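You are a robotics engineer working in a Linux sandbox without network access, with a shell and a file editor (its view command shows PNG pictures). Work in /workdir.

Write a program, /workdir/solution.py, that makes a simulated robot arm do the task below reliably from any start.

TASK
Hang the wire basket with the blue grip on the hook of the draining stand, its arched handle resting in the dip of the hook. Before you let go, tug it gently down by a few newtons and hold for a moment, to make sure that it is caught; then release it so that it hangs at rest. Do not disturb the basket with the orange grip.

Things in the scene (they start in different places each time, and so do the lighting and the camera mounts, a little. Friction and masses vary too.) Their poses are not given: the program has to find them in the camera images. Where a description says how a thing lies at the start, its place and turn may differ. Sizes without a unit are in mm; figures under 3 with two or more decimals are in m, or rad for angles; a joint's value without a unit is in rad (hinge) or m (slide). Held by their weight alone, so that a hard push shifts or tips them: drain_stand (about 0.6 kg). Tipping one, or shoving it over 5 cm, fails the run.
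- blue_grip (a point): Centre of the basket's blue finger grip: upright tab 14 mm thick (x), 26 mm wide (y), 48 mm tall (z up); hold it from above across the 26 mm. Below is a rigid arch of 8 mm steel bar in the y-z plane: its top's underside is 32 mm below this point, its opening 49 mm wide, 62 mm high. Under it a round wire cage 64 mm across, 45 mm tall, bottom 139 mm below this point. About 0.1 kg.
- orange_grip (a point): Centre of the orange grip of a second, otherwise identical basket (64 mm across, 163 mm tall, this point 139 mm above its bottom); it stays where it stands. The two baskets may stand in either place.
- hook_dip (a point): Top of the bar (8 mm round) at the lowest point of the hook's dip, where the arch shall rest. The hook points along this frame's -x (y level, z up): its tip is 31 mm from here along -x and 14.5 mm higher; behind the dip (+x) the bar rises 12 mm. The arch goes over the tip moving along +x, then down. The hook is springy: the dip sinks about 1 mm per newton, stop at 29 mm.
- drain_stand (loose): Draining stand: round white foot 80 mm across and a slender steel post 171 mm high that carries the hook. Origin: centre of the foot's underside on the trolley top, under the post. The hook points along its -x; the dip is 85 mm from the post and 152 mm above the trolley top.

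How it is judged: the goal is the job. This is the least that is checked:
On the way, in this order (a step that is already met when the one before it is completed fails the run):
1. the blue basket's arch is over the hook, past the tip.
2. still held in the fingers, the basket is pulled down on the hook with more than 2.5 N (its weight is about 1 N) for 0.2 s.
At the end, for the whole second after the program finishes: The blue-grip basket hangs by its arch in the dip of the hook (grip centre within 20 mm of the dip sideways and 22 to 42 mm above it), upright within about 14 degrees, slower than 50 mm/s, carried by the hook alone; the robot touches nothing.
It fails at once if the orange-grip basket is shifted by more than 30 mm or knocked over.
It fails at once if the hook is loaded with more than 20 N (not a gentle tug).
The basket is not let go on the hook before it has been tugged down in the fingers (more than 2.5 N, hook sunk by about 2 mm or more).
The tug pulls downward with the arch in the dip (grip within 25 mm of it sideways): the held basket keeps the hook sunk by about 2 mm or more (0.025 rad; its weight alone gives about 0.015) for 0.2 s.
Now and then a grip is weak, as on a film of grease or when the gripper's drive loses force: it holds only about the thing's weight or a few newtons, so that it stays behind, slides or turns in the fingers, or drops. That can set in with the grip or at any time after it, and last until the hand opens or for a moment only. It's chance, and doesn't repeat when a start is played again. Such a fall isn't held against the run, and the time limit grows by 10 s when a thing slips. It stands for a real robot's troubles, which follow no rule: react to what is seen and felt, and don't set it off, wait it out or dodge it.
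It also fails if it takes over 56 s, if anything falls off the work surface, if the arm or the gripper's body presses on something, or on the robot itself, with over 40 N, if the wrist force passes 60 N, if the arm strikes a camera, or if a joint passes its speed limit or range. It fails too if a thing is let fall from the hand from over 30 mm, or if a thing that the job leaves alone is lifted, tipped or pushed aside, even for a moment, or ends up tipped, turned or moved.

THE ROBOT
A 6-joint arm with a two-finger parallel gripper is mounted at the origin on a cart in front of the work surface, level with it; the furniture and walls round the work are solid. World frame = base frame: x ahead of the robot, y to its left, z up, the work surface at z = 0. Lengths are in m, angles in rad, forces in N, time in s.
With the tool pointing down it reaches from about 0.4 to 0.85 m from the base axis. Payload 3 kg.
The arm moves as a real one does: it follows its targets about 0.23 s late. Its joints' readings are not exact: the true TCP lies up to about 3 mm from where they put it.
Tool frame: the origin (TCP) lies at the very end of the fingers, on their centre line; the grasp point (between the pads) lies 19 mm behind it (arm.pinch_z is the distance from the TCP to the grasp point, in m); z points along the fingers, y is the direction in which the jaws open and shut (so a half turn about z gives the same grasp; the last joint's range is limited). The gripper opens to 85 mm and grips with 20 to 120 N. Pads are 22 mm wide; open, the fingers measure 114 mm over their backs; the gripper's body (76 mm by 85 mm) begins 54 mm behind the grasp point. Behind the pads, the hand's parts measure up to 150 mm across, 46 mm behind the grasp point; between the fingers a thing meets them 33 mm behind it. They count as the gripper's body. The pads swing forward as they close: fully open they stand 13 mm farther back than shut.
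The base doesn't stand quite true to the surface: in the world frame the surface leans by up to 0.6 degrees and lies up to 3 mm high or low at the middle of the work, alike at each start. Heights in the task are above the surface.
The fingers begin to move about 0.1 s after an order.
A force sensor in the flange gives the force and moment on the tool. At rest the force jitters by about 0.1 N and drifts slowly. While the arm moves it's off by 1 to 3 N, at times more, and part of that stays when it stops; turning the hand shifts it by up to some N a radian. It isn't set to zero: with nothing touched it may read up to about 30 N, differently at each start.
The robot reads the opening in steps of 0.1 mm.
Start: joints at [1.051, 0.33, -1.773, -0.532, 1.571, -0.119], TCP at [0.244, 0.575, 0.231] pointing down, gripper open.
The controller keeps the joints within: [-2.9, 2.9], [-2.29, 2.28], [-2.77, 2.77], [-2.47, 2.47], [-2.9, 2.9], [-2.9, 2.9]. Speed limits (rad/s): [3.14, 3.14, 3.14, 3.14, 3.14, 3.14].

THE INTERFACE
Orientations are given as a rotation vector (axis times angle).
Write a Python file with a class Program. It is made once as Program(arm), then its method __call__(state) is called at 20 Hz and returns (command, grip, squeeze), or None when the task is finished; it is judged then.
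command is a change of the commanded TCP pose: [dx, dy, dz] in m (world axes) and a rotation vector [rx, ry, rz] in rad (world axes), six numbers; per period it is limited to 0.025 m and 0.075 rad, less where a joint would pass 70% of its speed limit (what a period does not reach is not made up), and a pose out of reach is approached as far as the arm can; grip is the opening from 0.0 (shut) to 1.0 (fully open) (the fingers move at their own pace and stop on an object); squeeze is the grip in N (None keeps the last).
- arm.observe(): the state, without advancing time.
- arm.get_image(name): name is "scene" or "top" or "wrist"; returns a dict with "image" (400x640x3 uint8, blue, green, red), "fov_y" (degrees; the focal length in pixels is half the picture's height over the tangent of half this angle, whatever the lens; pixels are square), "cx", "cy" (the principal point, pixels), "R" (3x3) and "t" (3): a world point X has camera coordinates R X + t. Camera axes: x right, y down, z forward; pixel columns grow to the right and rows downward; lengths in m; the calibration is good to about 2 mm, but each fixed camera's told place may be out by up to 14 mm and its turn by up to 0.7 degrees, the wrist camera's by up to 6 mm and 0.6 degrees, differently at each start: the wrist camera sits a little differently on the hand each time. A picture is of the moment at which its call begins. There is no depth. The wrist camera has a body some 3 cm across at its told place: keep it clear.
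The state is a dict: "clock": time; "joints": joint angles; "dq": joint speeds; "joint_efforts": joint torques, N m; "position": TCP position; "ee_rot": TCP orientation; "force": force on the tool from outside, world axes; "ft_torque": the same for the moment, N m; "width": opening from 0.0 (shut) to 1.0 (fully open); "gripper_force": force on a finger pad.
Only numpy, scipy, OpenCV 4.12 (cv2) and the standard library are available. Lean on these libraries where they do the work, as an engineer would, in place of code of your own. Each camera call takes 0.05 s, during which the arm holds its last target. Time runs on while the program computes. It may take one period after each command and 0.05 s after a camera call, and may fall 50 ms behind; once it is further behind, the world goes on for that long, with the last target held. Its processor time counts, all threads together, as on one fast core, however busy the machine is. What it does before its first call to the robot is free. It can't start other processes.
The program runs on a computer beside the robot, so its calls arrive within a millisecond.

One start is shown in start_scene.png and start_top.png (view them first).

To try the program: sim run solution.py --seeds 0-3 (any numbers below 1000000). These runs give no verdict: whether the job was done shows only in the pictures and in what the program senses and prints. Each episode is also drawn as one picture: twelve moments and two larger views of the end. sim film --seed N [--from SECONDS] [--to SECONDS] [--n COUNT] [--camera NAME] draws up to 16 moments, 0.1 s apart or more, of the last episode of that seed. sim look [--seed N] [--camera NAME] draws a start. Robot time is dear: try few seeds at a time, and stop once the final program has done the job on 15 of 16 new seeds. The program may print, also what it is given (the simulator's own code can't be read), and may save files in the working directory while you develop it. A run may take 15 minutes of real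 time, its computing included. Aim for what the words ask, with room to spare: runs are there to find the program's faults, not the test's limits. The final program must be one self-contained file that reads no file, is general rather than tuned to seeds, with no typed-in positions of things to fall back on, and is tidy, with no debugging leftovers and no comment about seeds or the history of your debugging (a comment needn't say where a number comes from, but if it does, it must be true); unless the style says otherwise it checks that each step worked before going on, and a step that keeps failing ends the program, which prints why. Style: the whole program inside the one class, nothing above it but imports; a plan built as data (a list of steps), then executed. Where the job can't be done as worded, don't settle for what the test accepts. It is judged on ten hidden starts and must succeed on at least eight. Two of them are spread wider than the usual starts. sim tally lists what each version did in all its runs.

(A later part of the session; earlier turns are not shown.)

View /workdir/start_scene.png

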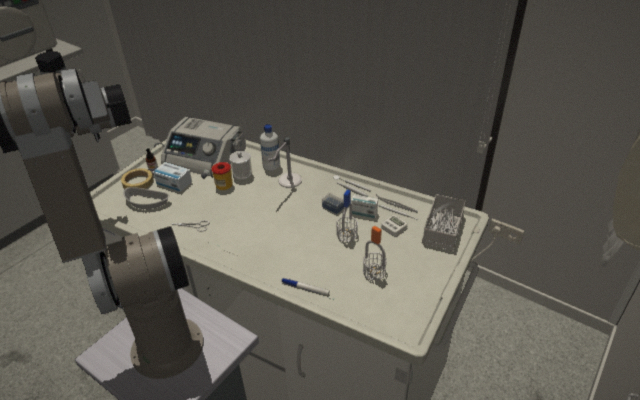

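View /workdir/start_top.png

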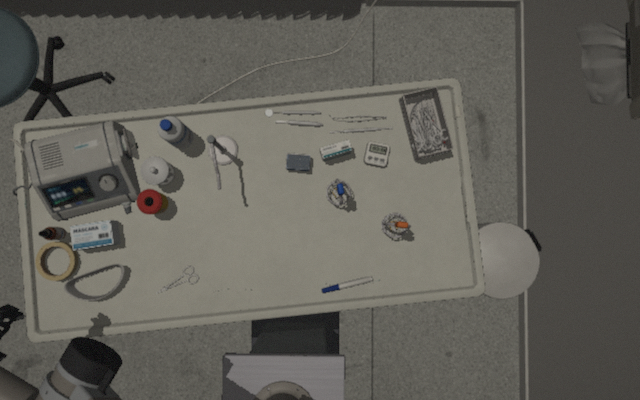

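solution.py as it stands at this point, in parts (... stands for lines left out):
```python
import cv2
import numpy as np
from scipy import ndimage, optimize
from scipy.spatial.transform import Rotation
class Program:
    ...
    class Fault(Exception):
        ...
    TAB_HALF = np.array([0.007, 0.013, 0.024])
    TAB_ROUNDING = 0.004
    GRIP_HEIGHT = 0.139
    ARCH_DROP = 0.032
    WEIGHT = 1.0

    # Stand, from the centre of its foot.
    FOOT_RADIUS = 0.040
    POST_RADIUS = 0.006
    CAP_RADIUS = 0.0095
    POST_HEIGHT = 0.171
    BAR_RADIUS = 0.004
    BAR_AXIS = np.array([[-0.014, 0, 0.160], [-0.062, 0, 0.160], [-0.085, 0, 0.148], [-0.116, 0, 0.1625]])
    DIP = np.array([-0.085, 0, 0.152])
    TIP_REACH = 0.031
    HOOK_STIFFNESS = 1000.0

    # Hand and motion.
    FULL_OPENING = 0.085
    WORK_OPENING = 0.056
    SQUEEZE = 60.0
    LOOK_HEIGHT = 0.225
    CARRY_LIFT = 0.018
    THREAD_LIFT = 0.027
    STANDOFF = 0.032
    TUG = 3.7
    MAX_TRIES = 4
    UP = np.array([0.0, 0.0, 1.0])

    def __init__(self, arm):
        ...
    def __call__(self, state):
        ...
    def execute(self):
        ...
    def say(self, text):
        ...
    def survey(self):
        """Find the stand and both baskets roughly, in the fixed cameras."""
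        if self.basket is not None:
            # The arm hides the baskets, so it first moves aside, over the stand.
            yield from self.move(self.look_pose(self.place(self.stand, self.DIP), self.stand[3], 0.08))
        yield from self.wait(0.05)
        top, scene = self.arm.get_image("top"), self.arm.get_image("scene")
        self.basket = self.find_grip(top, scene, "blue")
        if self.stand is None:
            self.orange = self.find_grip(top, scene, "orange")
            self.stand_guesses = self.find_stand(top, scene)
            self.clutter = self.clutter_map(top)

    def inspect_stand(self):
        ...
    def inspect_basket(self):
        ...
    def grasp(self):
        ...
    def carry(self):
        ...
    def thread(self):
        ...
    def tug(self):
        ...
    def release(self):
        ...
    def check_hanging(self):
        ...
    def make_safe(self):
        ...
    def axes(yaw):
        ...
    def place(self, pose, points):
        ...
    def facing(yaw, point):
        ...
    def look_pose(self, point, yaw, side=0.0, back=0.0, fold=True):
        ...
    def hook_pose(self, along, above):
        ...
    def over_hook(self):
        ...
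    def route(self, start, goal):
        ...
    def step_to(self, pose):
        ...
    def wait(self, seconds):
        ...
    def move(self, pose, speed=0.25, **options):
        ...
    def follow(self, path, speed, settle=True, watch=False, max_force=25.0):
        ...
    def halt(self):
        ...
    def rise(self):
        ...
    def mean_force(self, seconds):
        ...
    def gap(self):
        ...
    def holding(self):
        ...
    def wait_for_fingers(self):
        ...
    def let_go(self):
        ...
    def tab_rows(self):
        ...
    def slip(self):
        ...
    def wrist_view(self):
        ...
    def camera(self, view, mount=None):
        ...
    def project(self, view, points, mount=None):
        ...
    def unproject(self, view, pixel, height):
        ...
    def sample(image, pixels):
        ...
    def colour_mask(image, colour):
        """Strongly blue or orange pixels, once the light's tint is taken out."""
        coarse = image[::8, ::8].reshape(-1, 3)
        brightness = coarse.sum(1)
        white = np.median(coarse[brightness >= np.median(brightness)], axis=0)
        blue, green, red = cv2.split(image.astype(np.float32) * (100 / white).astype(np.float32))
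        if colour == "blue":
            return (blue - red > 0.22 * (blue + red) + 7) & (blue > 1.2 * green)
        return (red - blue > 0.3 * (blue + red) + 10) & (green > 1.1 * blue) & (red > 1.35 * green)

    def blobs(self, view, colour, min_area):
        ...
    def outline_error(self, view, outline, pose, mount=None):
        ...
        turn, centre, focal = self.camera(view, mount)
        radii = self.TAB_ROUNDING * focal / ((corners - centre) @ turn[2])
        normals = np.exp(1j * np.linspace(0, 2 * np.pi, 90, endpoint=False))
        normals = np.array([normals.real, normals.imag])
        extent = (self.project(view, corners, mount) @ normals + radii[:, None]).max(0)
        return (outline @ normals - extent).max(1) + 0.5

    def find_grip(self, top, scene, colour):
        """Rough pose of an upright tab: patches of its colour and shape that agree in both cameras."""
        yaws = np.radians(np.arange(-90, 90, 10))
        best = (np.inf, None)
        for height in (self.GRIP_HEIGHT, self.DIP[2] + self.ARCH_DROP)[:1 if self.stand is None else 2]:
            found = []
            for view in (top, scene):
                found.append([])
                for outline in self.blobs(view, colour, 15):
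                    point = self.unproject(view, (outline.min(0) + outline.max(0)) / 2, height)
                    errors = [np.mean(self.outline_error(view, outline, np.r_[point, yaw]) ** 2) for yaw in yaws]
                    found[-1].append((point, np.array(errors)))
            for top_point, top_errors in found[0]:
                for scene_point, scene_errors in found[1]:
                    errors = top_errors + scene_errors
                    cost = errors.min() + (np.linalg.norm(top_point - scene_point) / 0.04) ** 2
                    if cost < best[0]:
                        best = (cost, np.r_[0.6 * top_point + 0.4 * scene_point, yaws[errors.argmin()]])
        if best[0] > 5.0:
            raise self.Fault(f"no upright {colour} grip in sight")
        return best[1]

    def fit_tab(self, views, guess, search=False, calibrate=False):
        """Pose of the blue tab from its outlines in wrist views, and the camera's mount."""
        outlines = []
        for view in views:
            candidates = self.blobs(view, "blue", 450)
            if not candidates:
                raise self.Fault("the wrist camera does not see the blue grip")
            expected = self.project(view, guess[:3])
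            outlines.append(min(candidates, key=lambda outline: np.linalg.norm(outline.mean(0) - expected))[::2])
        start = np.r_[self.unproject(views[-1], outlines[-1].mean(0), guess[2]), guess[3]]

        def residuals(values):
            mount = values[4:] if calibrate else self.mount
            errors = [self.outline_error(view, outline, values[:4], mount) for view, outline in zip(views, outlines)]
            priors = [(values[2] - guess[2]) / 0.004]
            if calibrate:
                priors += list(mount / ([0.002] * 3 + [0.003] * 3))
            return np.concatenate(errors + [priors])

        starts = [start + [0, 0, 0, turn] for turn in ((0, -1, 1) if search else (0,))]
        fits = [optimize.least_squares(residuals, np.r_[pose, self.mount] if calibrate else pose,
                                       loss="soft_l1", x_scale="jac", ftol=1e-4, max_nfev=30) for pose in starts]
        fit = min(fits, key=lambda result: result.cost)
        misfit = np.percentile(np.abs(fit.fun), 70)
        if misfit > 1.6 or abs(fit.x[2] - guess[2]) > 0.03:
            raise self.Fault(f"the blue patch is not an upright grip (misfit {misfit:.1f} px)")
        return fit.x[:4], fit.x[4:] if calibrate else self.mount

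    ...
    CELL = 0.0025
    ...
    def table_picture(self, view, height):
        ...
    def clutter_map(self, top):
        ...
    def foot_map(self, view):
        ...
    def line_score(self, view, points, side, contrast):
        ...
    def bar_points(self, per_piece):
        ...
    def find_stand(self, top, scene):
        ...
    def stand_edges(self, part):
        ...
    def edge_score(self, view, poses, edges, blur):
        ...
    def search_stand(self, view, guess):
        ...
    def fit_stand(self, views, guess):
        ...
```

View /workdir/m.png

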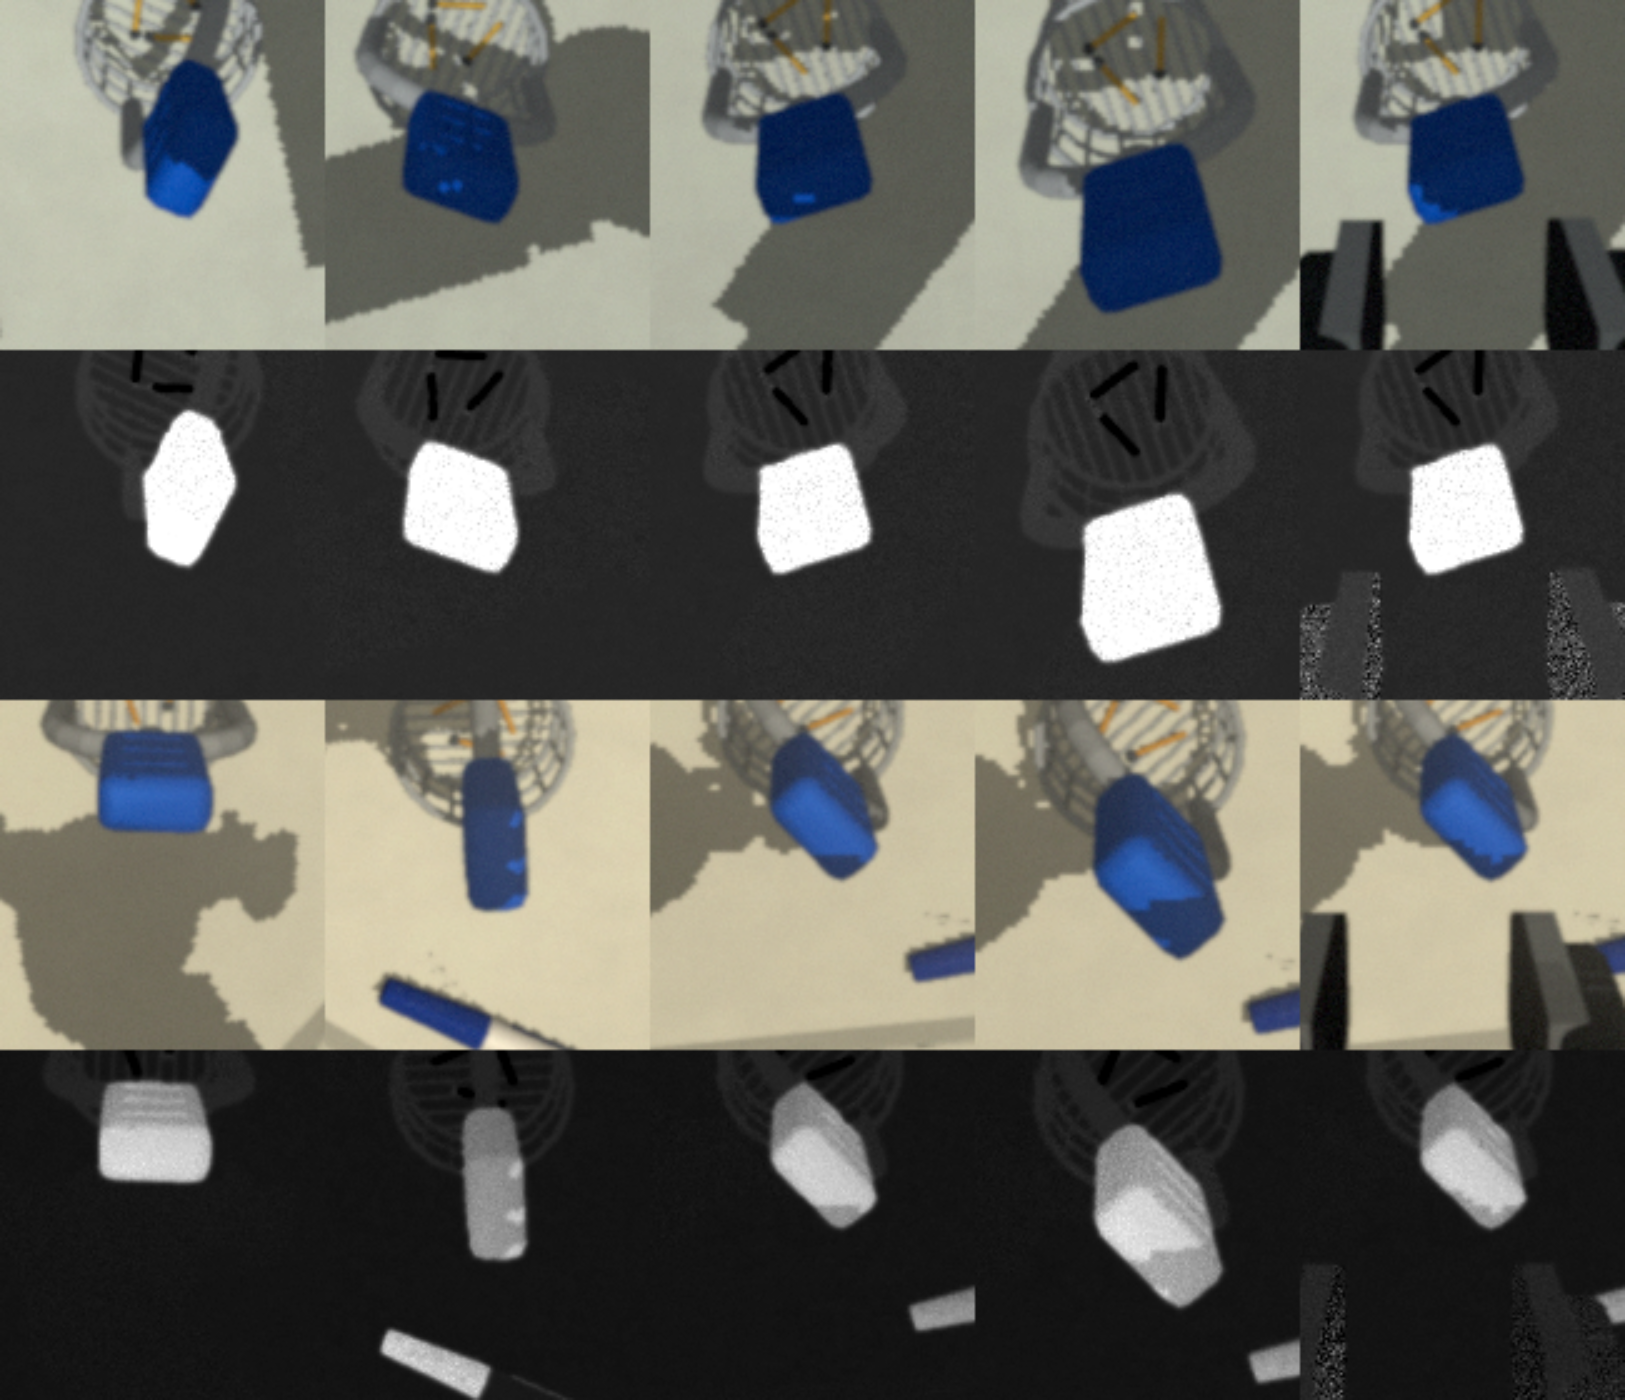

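```bash
cd /workdir; cat > c6.py <<'E'
import numpy as np,cv2,pickle,glob,time
from solution import Program
np.set_printoptions(precision=3,suppress=True,linewidth=150)
o=[]
for i,f in enumerate(sorted(glob.glob('d/start*'))):
    d=pickle.load(open(f,'rb'));P=Program(None);row=[]
    for col in('blue','orange'):
      for n in('top','scene'):
        v=d[n];r=[]
        for ol in P.blobs(v,col,15):
            p=P.unproject(v,(ol.min(0)+ol.max(0))/2,.139)
            e=min(np.mean(P.outline_error(v,ol,np.r_[p,y])**2) for y in np.arange(0,3.14,.17))
            if e<6:r.append(f"{p[:2]}:{e:.1f}")
        print(i,col,n,*r)
        if i in(0,6,7,10):
            im=v['image'].copy();im[P.colour_mask(im,col)]=(0,255,0);row.append(im[110:310,140:480])
    if row:o.append(np.hstack(row))
cv2.imwrite('m.png',np.vstack(o))
E
python3 c6.py
```

View /workdir/m.png

```text
0 blue top [ 0.33  -0.097]:3.4 [ 0.421 -0.037]:0.2 [0.554 0.564]:2.8 [0.716 0.3  ]:0.8
0 blue scene [ 0.244 -0.195]:4.8 [ 0.437 -0.049]:0.4 [0.748 0.301]:1.3
0 orange top [ 0.469 -0.209]:0.7
0 orange scene [ 0.487 -0.221]:0.2 [0.477 0.259]:5.6
1 blue top [ 0.344 -0.111]:3.2 [ 0.564 -0.275]:0.4 [0.581 0.553]:2.0 [0.738 0.285]:0.6
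1 blue scene [ 0.239 -0.196]:3.9 [ 0.563 -0.275]:0.4 [0.752 0.303]:1.0
1 orange top [ 0.542 -0.1  ]:0.4
1 orange scene [ 0.541 -0.096]:0.2
2 blue top [ 0.339 -0.127]:3.1 [ 0.418 -0.246]:0.3 [0.567 0.536]:1.9 [0.726 0.275]:0.7
2 blue scene [ 0.234 -0.197]:4.4 [ 0.418 -0.23 ]:0.4 [0.73  0.296]:1.1
2 orange top [ 0.476 -0.329]:0.5
2 orange scene [ 0.476 -0.31 ]:0.3
3 blue top [ 0.347 -0.113]:2.8 [ 0.417 -0.344]:0.3 [0.741 0.29 ]:0.7
3 blue scene [ 0.23  -0.186]:4.7 [ 0.402 -0.33 ]:0.2 [ 0.517 -0.124]:3.2 [0.742 0.319]:1.0
3 orange top [ 0.555 -0.077]:0.3
3 orange scene [ 0.542 -0.064]:0.1
4 blue top [ 0.33  -0.108]:3.1 [ 0.559 -0.239]:0.5 [0.717 0.283]:0.8
4 blue scene [ 0.232 -0.19 ]:4.0 [ 0.565 -0.236]:1.2 [0.725 0.303]:1.0
4 orange top [ 0.503 -0.111]:0.5
4 orange scene [ 0.506 -0.11 ]:0.3
5 blue top [ 0.338 -0.113]:3.0 [ 0.438 -0.117]:0.3 [0.727 0.28 ]:0.9
5 blue scene [ 0.235 -0.198]:4.8 [ 0.436 -0.117]:0.4 [0.728 0.293]:0.9
5 orange top [ 0.56  -0.307]:0.8
5 orange scene [ 0.564 -0.305]:0.2 [0.377 0.47 ]:1.3
6 blue top [ 0.336 -0.122]:3.3 [ 0.4   -0.387]:1.7 [0.431 0.459]:4.3 [0.724 0.282]:1.2
6 blue scene [ 0.25 -0.18]:4.0 [ 0.416 -0.36 ]:0.9 [0.754 0.325]:1.2
6 orange top
6 orange scene [ 0.54  -0.082]:0.3
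7 blue top [ 0.344 -0.117]:2.9 [ 0.609 -0.157]:0.3 [0.727 0.285]:0.6
7 blue scene [ 0.226 -0.198]:3.9 [ 0.597 -0.156]:0.6 [0.734 0.296]:0.9
7 orange top [ 0.532 -0.268]:0.7
7 orange scene [ 0.52  -0.263]:0.6 [0.458 0.243]:5.1
8 blue top [ 0.335 -0.121]:2.9 [ 0.43  -0.246]:0.4 [0.729 0.278]:0.9
8 blue scene [ 0.253 -0.201]:4.1 [ 0.459 -0.235]:1.7 [0.76  0.295]:1.0
8 orange top [ 0.548 -0.127]:0.3
8 orange scene [ 0.566 -0.123]:0.3
9 blue top [ 0.349 -0.108]:2.9 [ 0.495 -0.028]:0.1 [0.743 0.29 ]:0.6
9 blue scene [ 0.235 -0.182]:4.7 [ 0.485 -0.016]:0.9 [0.753 0.324]:1.2
9 orange top [ 0.591 -0.266]:0.6
9 orange scene [ 0.582 -0.257]:0.5
10 blue top [ 0.336 -0.109]:3.3 [ 0.459 -0.253]:0.9 [0.727 0.29 ]:1.1
10 blue scene [ 0.248 -0.183]:4.2 [ 0.48  -0.243]:0.5 [0.767 0.318]:1.0
10 orange top [ 0.493 -0.112]:1.1
10 orange scene [ 0.514 -0.101]:0.3 [0.488 0.272]:5.9
11 blue top [ 0.321 -0.116]:3.1 [ 0.497 -0.293]:0.2 [0.548 0.552]:2.3 [0.708 0.282]:0.7
11 blue scene [ 0.219 -0.201]:4.8 [ 0.496 -0.296]:0.2 [0.71  0.282]:1.0
11 orange top [ 0.464 -0.106]:0.4
11 orange scene [ 0.462 -0.112]:0.2
```

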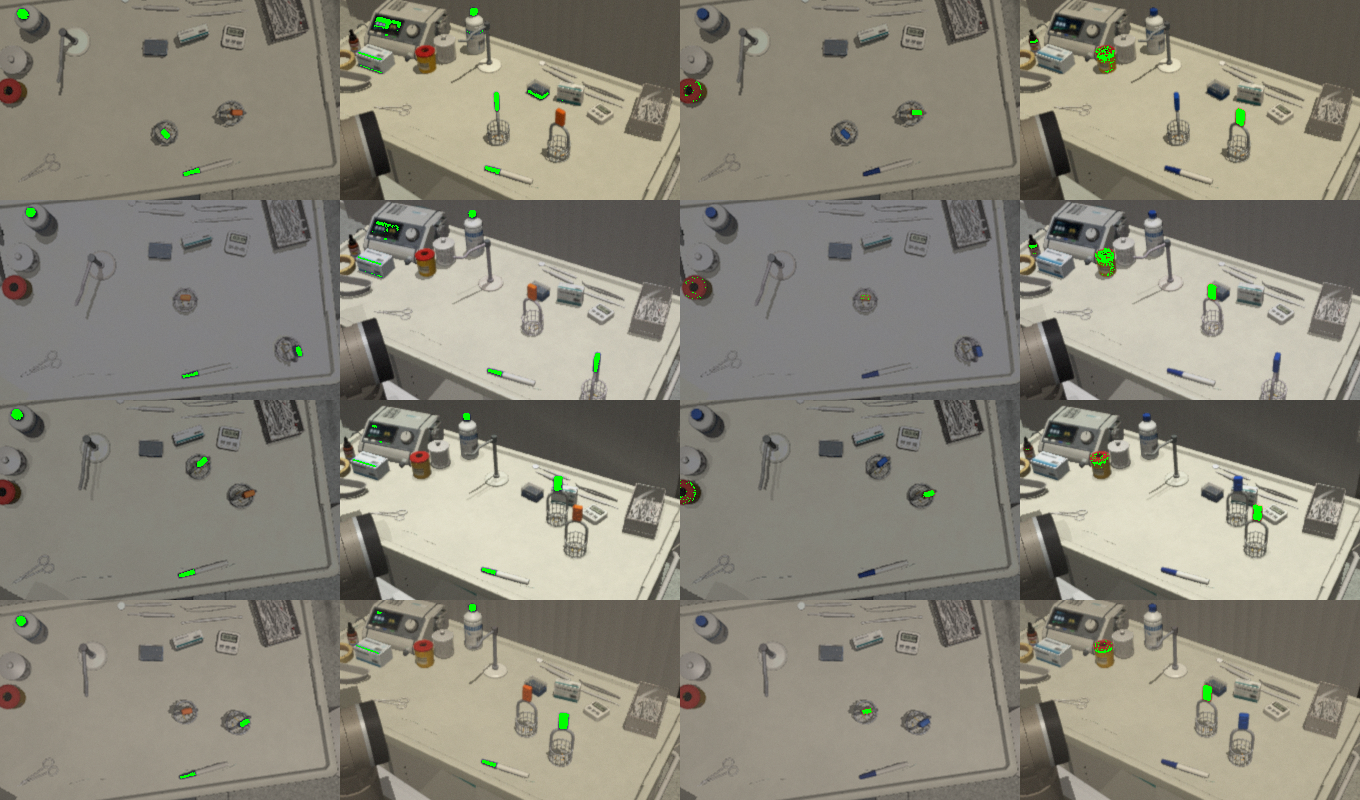

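```bash
cd /workdir; cat > ed.py <<'E'
import re
s=open('solution.py').read()
a=s.index('    def find_grip(');b=s.index('    def fit_tab(')
s=s[:a]+'''    def find_grip(self, top, scene, colour, heights):
        """Rough pose of an upright tab: a patch of its colour and shape, over a wire cage, and tall."""
        yaws = np.radians(np.arange(-90, 90, 10))
        grey = np.log(cv2.cvtColor(top["image"], cv2.COLOR_BGR2GRAY).astype(np.float32) + 10)
        wires = (cv2.morphologyEx(grey, cv2.MORPH_BLACKHAT, np.ones((5, 5))) > 0.08).astype(np.float32)
        coloured = self.colour_mask(scene["image"], colour).astype(np.float32)
        square = np.mgrid[-1:1:21j, -1:1:21j, 0:1].reshape(3, -1).T
        disc = square[np.linalg.norm(square, axis=1) <= 1]
        spine = np.linspace(-1, 1, 11)[:, None] * self.TAB_HALF[2] * self.UP
        best_score, best = 0.04, None
        for outline in self.blobs(top, colour, 12):
            for height in heights:
                point = self.unproject(top, (outline.min(0) + outline.max(0)) / 2, height)
                errors = [np.mean(self.outline_error(top, outline, np.r_[point, yaw]) ** 2) for yaw in yaws]
                cage = self.sample(wires, self.project(top, point - 0.115 * self.UP + 0.032 * disc)).mean()
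                # The cameras disagree by a few centimetres, so the scene view is searched round the point.
                tall = self.sample(coloured, self.project(scene, point + 0.04 * disc[:, None] + spine)).mean(1).max()
                score = cage * tall ** 2 / (1 + min(errors) / 3)
                if score > best_score:
                    best_score, best = score, np.r_[point, yaws[np.argmin(errors)]]
        if best is None:
            raise self.Fault(f"no upright {colour} grip in sight")
        return best

'''+s[b:]
s=s.replace('''        self.basket = self.find_grip(top, scene, "blue")
        if self.stand is None:
            self.orange = self.find_grip(top, scene, "orange")
''','''        heights = [self.GRIP_HEIGHT] + ([self.DIP[2] + self.ARCH_DROP] if self.calibrated else [])
        self.basket = self.find_grip(top, scene, "blue", heights)
        if self.stand is None:
            self.orange = self.find_grip(top, scene, "orange", heights)
''')
s=s.replace('(blue - red > 0.22 * (blue + red) + 7) & (blue > 1.2 * green)','(blue - red > 0.15 * (blue + red) + 7) & (blue > 1.2 * green)')
s=s.replace('(red - blue > 0.3 * (blue + red) + 10) & (green > 1.1 * blue) & (red > 1.35 * green)','(red - blue > 0.2 * (blue + red) + 10) & (green > 1.05 * blue) & (red > 1.2 * green)')
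open('solution.py','w').write(s)
E
python3 ed.py; sed -i "s/'blue');/'blue',[.139]);/; s/'orange')$/'orange',[.139])/" off.py
sed 's/^\( *\)if score > best_score:/\1score>.02 and print("     ",colour,point[:2].round(2),round(cage,2),round(tall,2),round(min(errors),1),round(score,2))\n&/' solution.py > dbg.py; sed 's/from solution/from dbg/' off.py > off2.py; OMP_NUM_THREADS=1 python3 off2.py
```

View /workdir/m.png

```text
      blue [ 0.42 -0.04] 0.59 1.0 0.2 0.56
      blue [0.55 0.56] 0.42 0.64 4.7 0.07
      blue [0.56 0.51] 0.25 0.82 4.2 0.07
      blue [0.72 0.3 ] 0.31 0.64 0.5 0.11
      orange [ 0.47 -0.21] 0.61 1.0 0.2 0.56
0 [ 0.4214 -0.0373  0.139  -0.8727] [ 0.4694 -0.2092  0.139   0.    ] [0.6738 0.1962 0.     0.    ] 0.47
      blue [ 0.56 -0.28] 0.54 1.0 0.2 0.5
      blue [0.74 0.28] 0.32 0.66 0.5 0.12
      orange [ 0.54 -0.1 ] 0.56 1.0 0.2 0.53
1 [ 0.5645 -0.2766  0.139   0.3491] [ 0.5419 -0.0985  0.139   0.1745] [0.68   0.0937 0.     0.2094] 0.4
      blue [ 0.42 -0.25] 0.59 1.0 0.1 0.56
      blue [0.56 0.54] 0.49 0.42 2.4 0.05
      blue [0.57 0.5 ] 0.31 0.47 2.4 0.04
      blue [0.73 0.27] 0.33 0.61 0.5 0.1
      orange [ 0.47 -0.33] 0.64 1.0 0.2 0.59
2 [ 0.4181 -0.246   0.139  -0.3491] [ 0.4744 -0.3292  0.139  -0.1745] [ 0.5763  0.0825  0.     -0.0524] 0.48
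      blue [ 0.42 -0.34] 0.58 1.0 0.2 0.54
      blue [0.58 0.55] 0.49 0.39 1.6 0.05
      blue [0.74 0.29] 0.35 0.68 0.5 0.14
      orange [ 0.56 -0.08] 0.6 1.0 0.3 0.55
3 [ 0.4169 -0.3442  0.139  -0.5236] [ 0.5555 -0.0774  0.139  -0.1745] [ 0.5838  0.0662  0.     -0.0524] 0.72
      blue [ 0.56 -0.24] 0.58 1.0 0.3 0.53
      blue [0.72 0.28] 0.35 0.6 0.6 0.1
      orange [ 0.5  -0.11] 0.5 1.0 0.3 0.45
4 [ 0.5593 -0.238   0.139  -0.6981] [ 0.5032 -0.1102  0.139  -0.1745] [0.6913 0.105  0.     0.    ] 0.53
      blue [ 0.44 -0.12] 0.65 1.0 0.3 0.6
      blue [0.57 0.54] 0.51 0.26 1.6 0.02
      blue [0.73 0.28] 0.36 0.67 0.7 0.13
      orange [ 0.56 -0.31] 0.6 1.0 0.4 0.52
5 [ 0.4378 -0.117   0.139   0.6981] [ 0.5601 -0.307   0.139  -0.3491] [0.5913 0.1712 0.     0.    ] 0.45
      blue [ 0.4  -0.39] 0.58 1.0 1.9 0.36
      blue [0.72 0.28] 0.31 0.65 0.8 0.1
      orange [ 0.52 -0.11] 0.49 1.0 0.7 0.4
      orange [0.53 0.32] 0.23 0.82 9.3 0.04
6 [ 0.399  -0.3859  0.139  -0.6981] [ 0.5223 -0.1076  0.139   0.    ] [ 0.615   0.1337  0.     -0.2618] 0.42
      blue [ 0.61 -0.16] 0.64 1.0 0.2 0.59
      blue [0.73 0.29] 0.36 0.61 0.5 0.11
      orange [ 0.53 -0.27] 0.6 1.0 0.2 0.56
7 [ 0.609  -0.1574  0.139   0.6981] [ 0.5307 -0.2671  0.139   0.3491] [ 0.6563  0.1137  0.     -0.1047] 0.44
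      blue [ 0.43 -0.25] 0.57 1.0 0.3 0.52
      blue [0.57 0.54] 0.5 0.28 1.7 0.03
      blue [0.73 0.28] 0.33 0.61 0.6 0.1
      orange [ 0.55 -0.13] 0.57 1.0 0.3 0.51
      orange [0.54 0.29] 0.16 0.76 9.2 0.02
8 [ 0.4298 -0.2463  0.139   0.8727] [ 0.5471 -0.1272  0.139   0.    ] [ 0.5913  0.0837  0.     -0.1571] 0.42
      blue [ 0.5  -0.03] 0.53 1.0 0.1 0.51
      blue [0.58 0.56] 0.49 0.42 1.6 0.05
      blue [0.74 0.29] 0.33 0.67 0.5 0.13
      orange [ 0.59 -0.27] 0.6 1.0 0.4 0.53
9 [ 0.4951 -0.0279  0.139  -0.8727] [ 0.5912 -0.2652  0.139   0.6981] [ 0.7213  0.0987  0.     -0.3142] 0.45
      blue [ 0.46 -0.25] 0.56 1.0 0.5 0.48
      blue [0.57 0.56] 0.36 0.43 2.3 0.04
      blue [0.73 0.29] 0.31 0.6 0.7 0.09
      orange [ 0.49 -0.11] 0.58 1.0 0.2 0.54
10 [ 0.4599 -0.2521  0.139   0.5236] [ 0.4913 -0.112   0.139   0.1745] [0.6675 0.1437 0.     0.1047] 0.46
      blue [ 0.5  -0.29] 0.59 1.0 0.2 0.55
      blue [0.55 0.54] 0.56 0.32 2.0 0.03
      blue [0.71 0.28] 0.35 0.67 0.5 0.13
      orange [ 0.46 -0.11] 0.54 1.0 0.3 0.49
11 [ 0.497  -0.2923  0.139  -1.5708] [ 0.4636 -0.1056  0.139  -0.1745] [0.665  0.125  0.     0.1571] 0.46
(array([ 0.6648,  0.0861, -0.0052,  0.2104]), np.float64(0.5861229125815808)) 0.4303169250488281
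(array([ 0.6637,  0.0891, -0.0115,  0.2171]), np.float64(0.4902110689000465)) 0.3227822780609131
(array([0.6634, 0.0884, 0.0055, 0.2126]), np.float64(0.5211936051563989)) 0.35813069343566895
[0.6636 0.0895 0.0027 0.2145] 0.5115042784292924
[ 0.5514 -0.2734  0.1382  0.3378] 0.09627604484558105
[ 0.5569 -0.2773  0.1394  0.3405] [ 0.0063 -0.001   0.0003  0.0008  0.0003 -0.0001] 0.15790033340454102 (array([0.6693, 0.0914, 0.0025, 0.2111]), np.float64(0.5115887651101345))
[ 0.5553 -0.277   0.1397  0.3506] [ 0.0044 -0.0015  0.0001 -0.0003 -0.0008 -0.0004] 0.20425105094909668 (array([0.6679, 0.0915, 0.0025, 0.214 ]), np.float64(0.512441864659419))
[ 0.5562 -0.277   0.1394  0.3339] [ 0.0057 -0.0026 -0.      0.0005 -0.0069 -0.0012] 0.3716304302215576 (array([0.6691, 0.0914, 0.0026, 0.2164]), np.float64(0.5086867150214307))
(array([ 0.6734,  0.186 ,  0.0008, -0.101 ]), np.float64(0.5657391914261307)) 0.2721428871154785
(array([ 0.6723,  0.1866,  0.0013, -0.0935]), np.float64(0.48067355782654786)) 0.3357846736907959
(array([ 0.6729,  0.1878, -0.0041, -0.0994]), np.float64(0.5624382913916146)) 0.3329801559448242
[ 0.673   0.1862  0.001  -0.0998] 0.5494067878380375
[ 0.4298 -0.0489  0.1362 -0.8171] 0.11832785606384277
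[ 0.4302 -0.0554  0.1358 -0.8219] [ 0.0052  0.0043 -0.0001  0.0004  0.0007  0.0005] 0.17645668983459473 (array([ 0.6779,  0.1819,  0.0011, -0.0988]), np.float64(0.5481686894841391))
[ 0.4297 -0.0562  0.1339 -0.8036] [ 0.0056  0.0053 -0.0004  0.0007  0.0021 -0.0002] 0.11913824081420898 (array([ 0.6782,  0.1812,  0.0014, -0.0996]), np.float64(0.5502712088495092))
[ 0.4299 -0.0558  0.1338 -0.8024] [ 0.0056  0.0046 -0.      0.     -0.0003  0.0002] 0.2741062641143799 (array([ 0.6785,  0.1814,  0.001 , -0.0994]), np.float64(0.5485136867441711))
```

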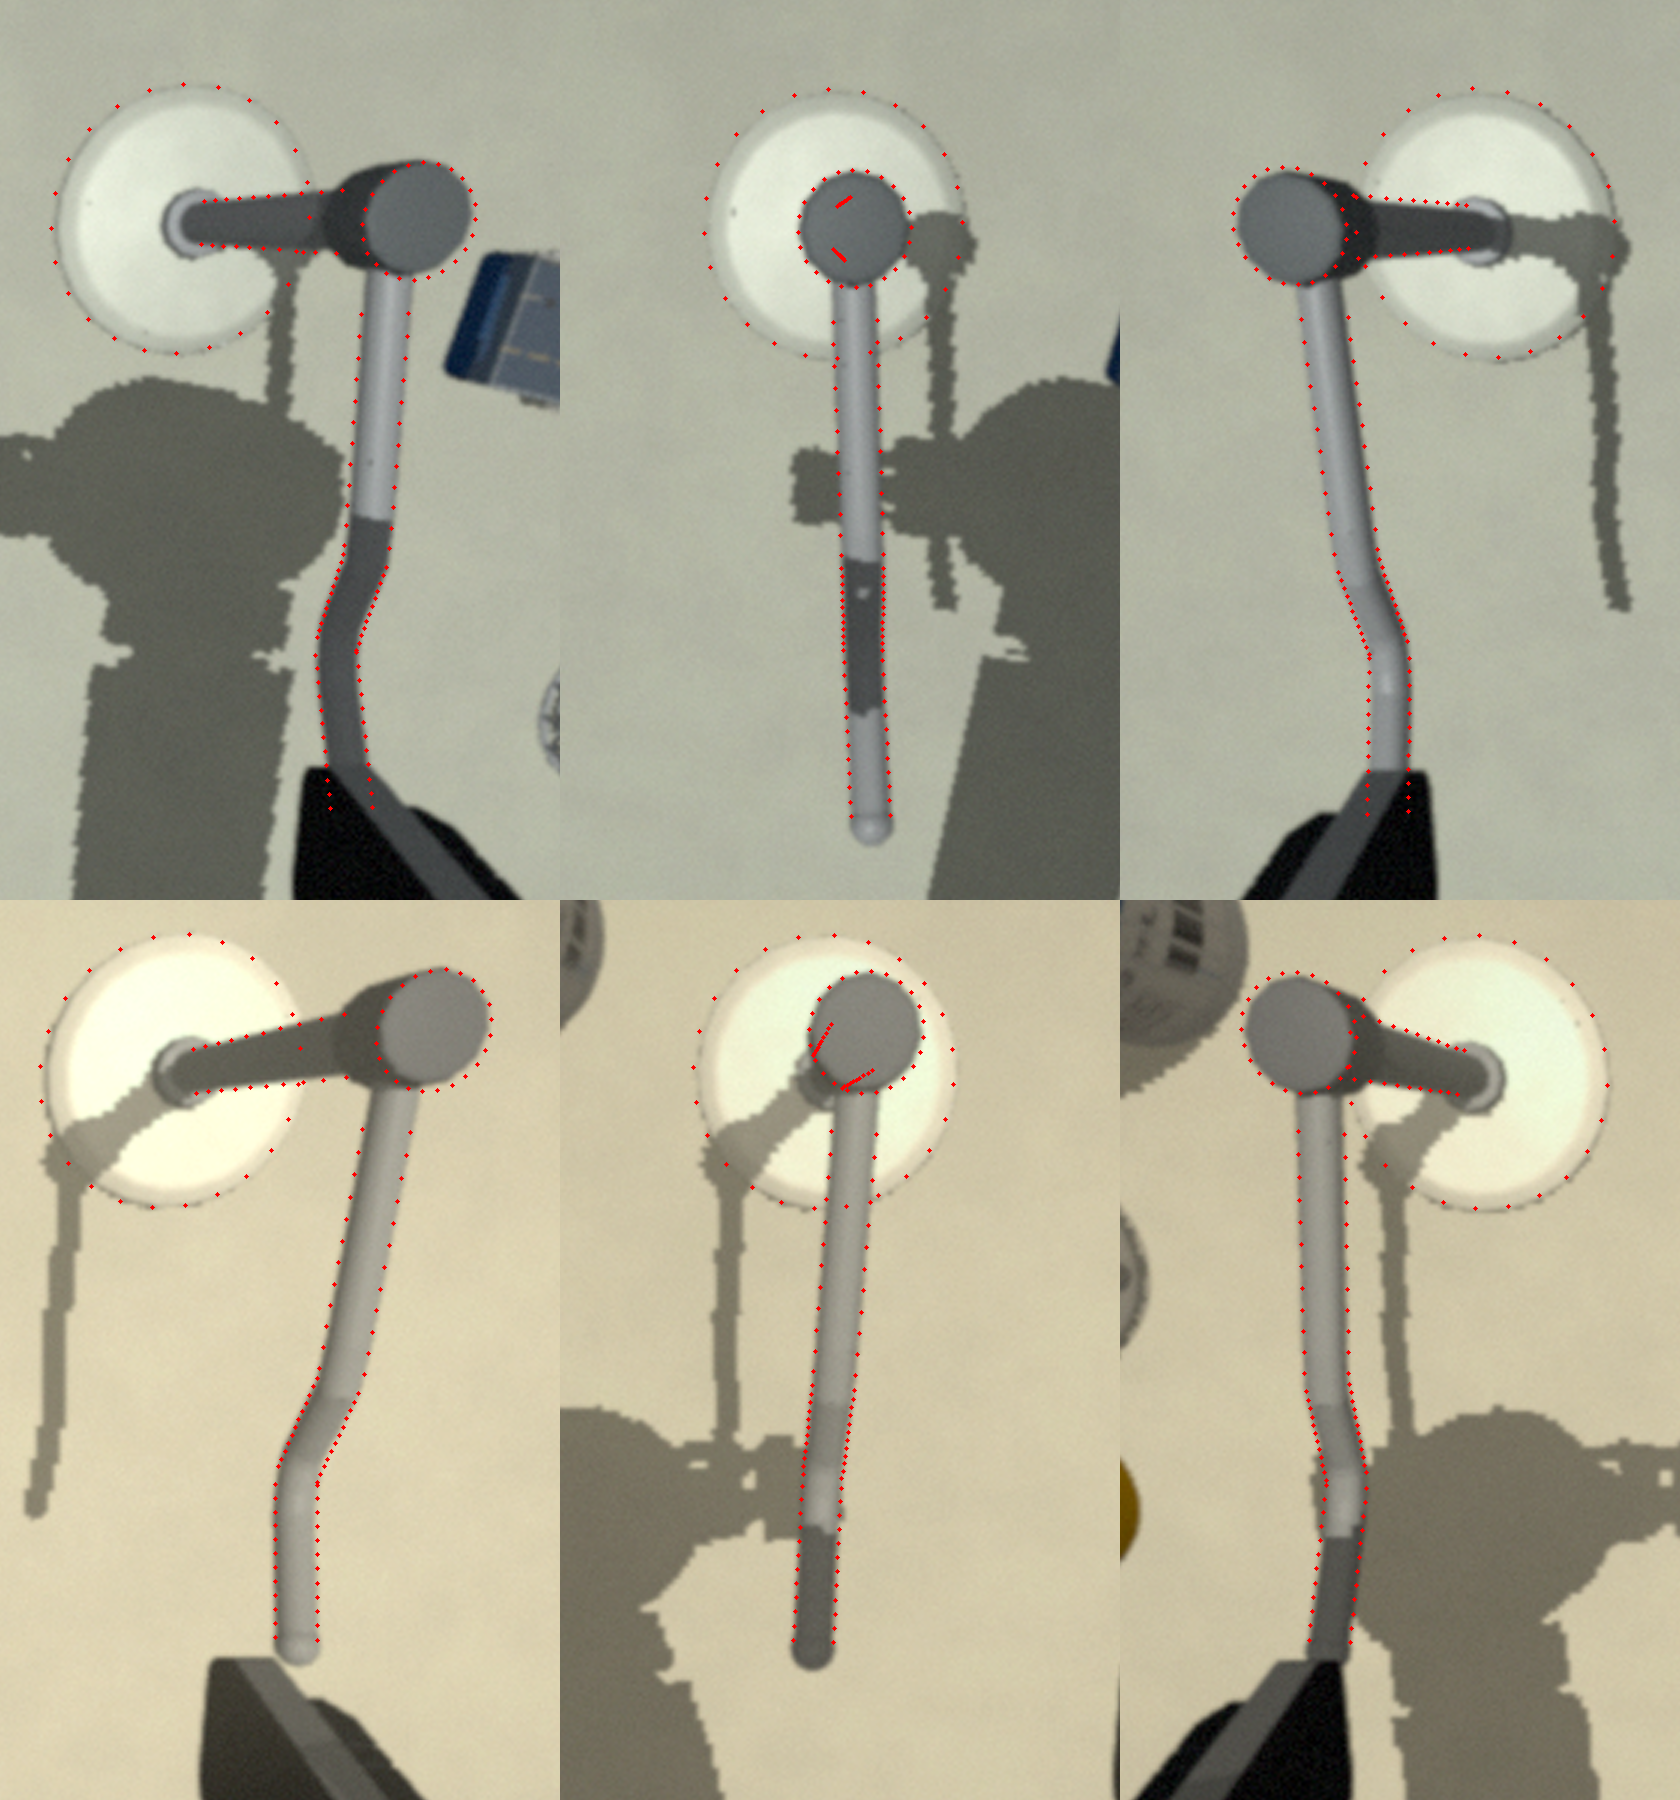

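```bash
cd /workdir; sed -i 's/CAP_RADIUS = 0.0095/CAP_RADIUS = 0.009/; s/THREAD_LIFT = 0.027/THREAD_LIFT = 0.029/; s/best_score, best = 0.04, None/best_score, best = 0.17, None/' solution.py
cat > tail.py <<'E'

import pickle,time
Base=Program
class Program(Base):
    def __init__(s,arm):
        super().__init__(arm);s.L=[];s.V=[];s.msgs=[];s.slips=[]
    def wrist_view(s):
        v=super().wrist_view();s.V.append((s.state['clock'],cv2.imencode('.png',v['image'])[1] if 0 else v['image'],{k:x for k,x in v.items() if k!='image'}));return v
    def slip(s):
        r=super().slip();s.slips.append((s.state['clock'],r));return r
    def say(s,t):
        s.msgs.append((s.state['clock'],t));super().say(t)
    def __call__(s,st):
        r=super().__call__(st);s.L.append((st,s.target.copy()))
        if r is None:
            n=f'd/r_{int(s.stand[0]*1e3) if s.stand is not None else 0}_{time.time():.0f}.pkl'
            print(n,'mount',s.mount.round(4),'maxslip',max([x for _,x in s.slips],default=0))
            pickle.dump((s.L,s.V,s.msgs,s.slips,s.stand,s.mount),open(n,'wb'))
        return r
E
cat solution.py tail.py > dev.py; sim run dev.py --seeds 0-1
```

```text
seed 0: ran (23.7 s, 0.3 s of it while the program computed)
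  peaks (forces smoothed over 0.04 s; joint_speed as a share of its limit): {'wrist_N': 4.8, 'joint_speed': 0.42}
  printed:
      0.1 s  survey: done
      3.0 s  inspect_stand: done
      5.8 s  stand at [0.6689 0.0918 0.0023 0.2143], match 0.51
      5.8 s  blue grip at [ 0.5569 -0.2766  0.1388  0.3408]
      5.8 s  inspect_basket: done
      7.5 s  grasp: done
     11.6 s  carry: done
     13.8 s  thread: done
     19.3 s  tugged with 4.0 N
     19.3 s  tug: done
     21.4 s  release: done
     22.4 s  grip hangs [-0.5 -0.2 -7.7] mm from its place
     22.4 s  check_hanging: done
    d/r_668_1799216568.pkl mount [ 0.0056 -0.0015  0.0003 -0.0018 -0.0005 -0.0002] maxslip 1
seed 1: ran (28.26 s, 0.26 s of it while the program computed)
  peaks (forces smoothed over 0.04 s; joint_speed as a share of its limit): {'wrist_N': 5.54, 'joint_speed': 0.4}
  printed:
      0.1 s  survey: done
      2.6 s  inspect_stand: done
      5.3 s  stand at [ 6.782e-01  1.818e-01 -6.000e-04 -9.900e-02], match 0.56
      5.3 s  blue grip at [ 0.4306 -0.0555  0.1364 -0.8427]
      5.3 s  inspect_basket: done
      7.0 s  grasp: done
     10.6 s  carry: done
     12.9 s  thread: done
     24.6 s  tugged with 3.8 N
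     24.6 s  tug: done
     26.7 s  release: done
     26.9 s  grip hangs [-0.8  0.2 -6.3] mm from its place
     26.9 s  check_hanging: done
    d/r_678_1799216556.pkl mount [ 0.0049  0.0045  0.0008 -0.0005  0.0007  0.0006] maxslip 1
seed 0 drawn, picture: /workdir/pics/film_16_0.png
seed 1 drawn, picture: /workdir/pics/film_16_1.png
2 run
```

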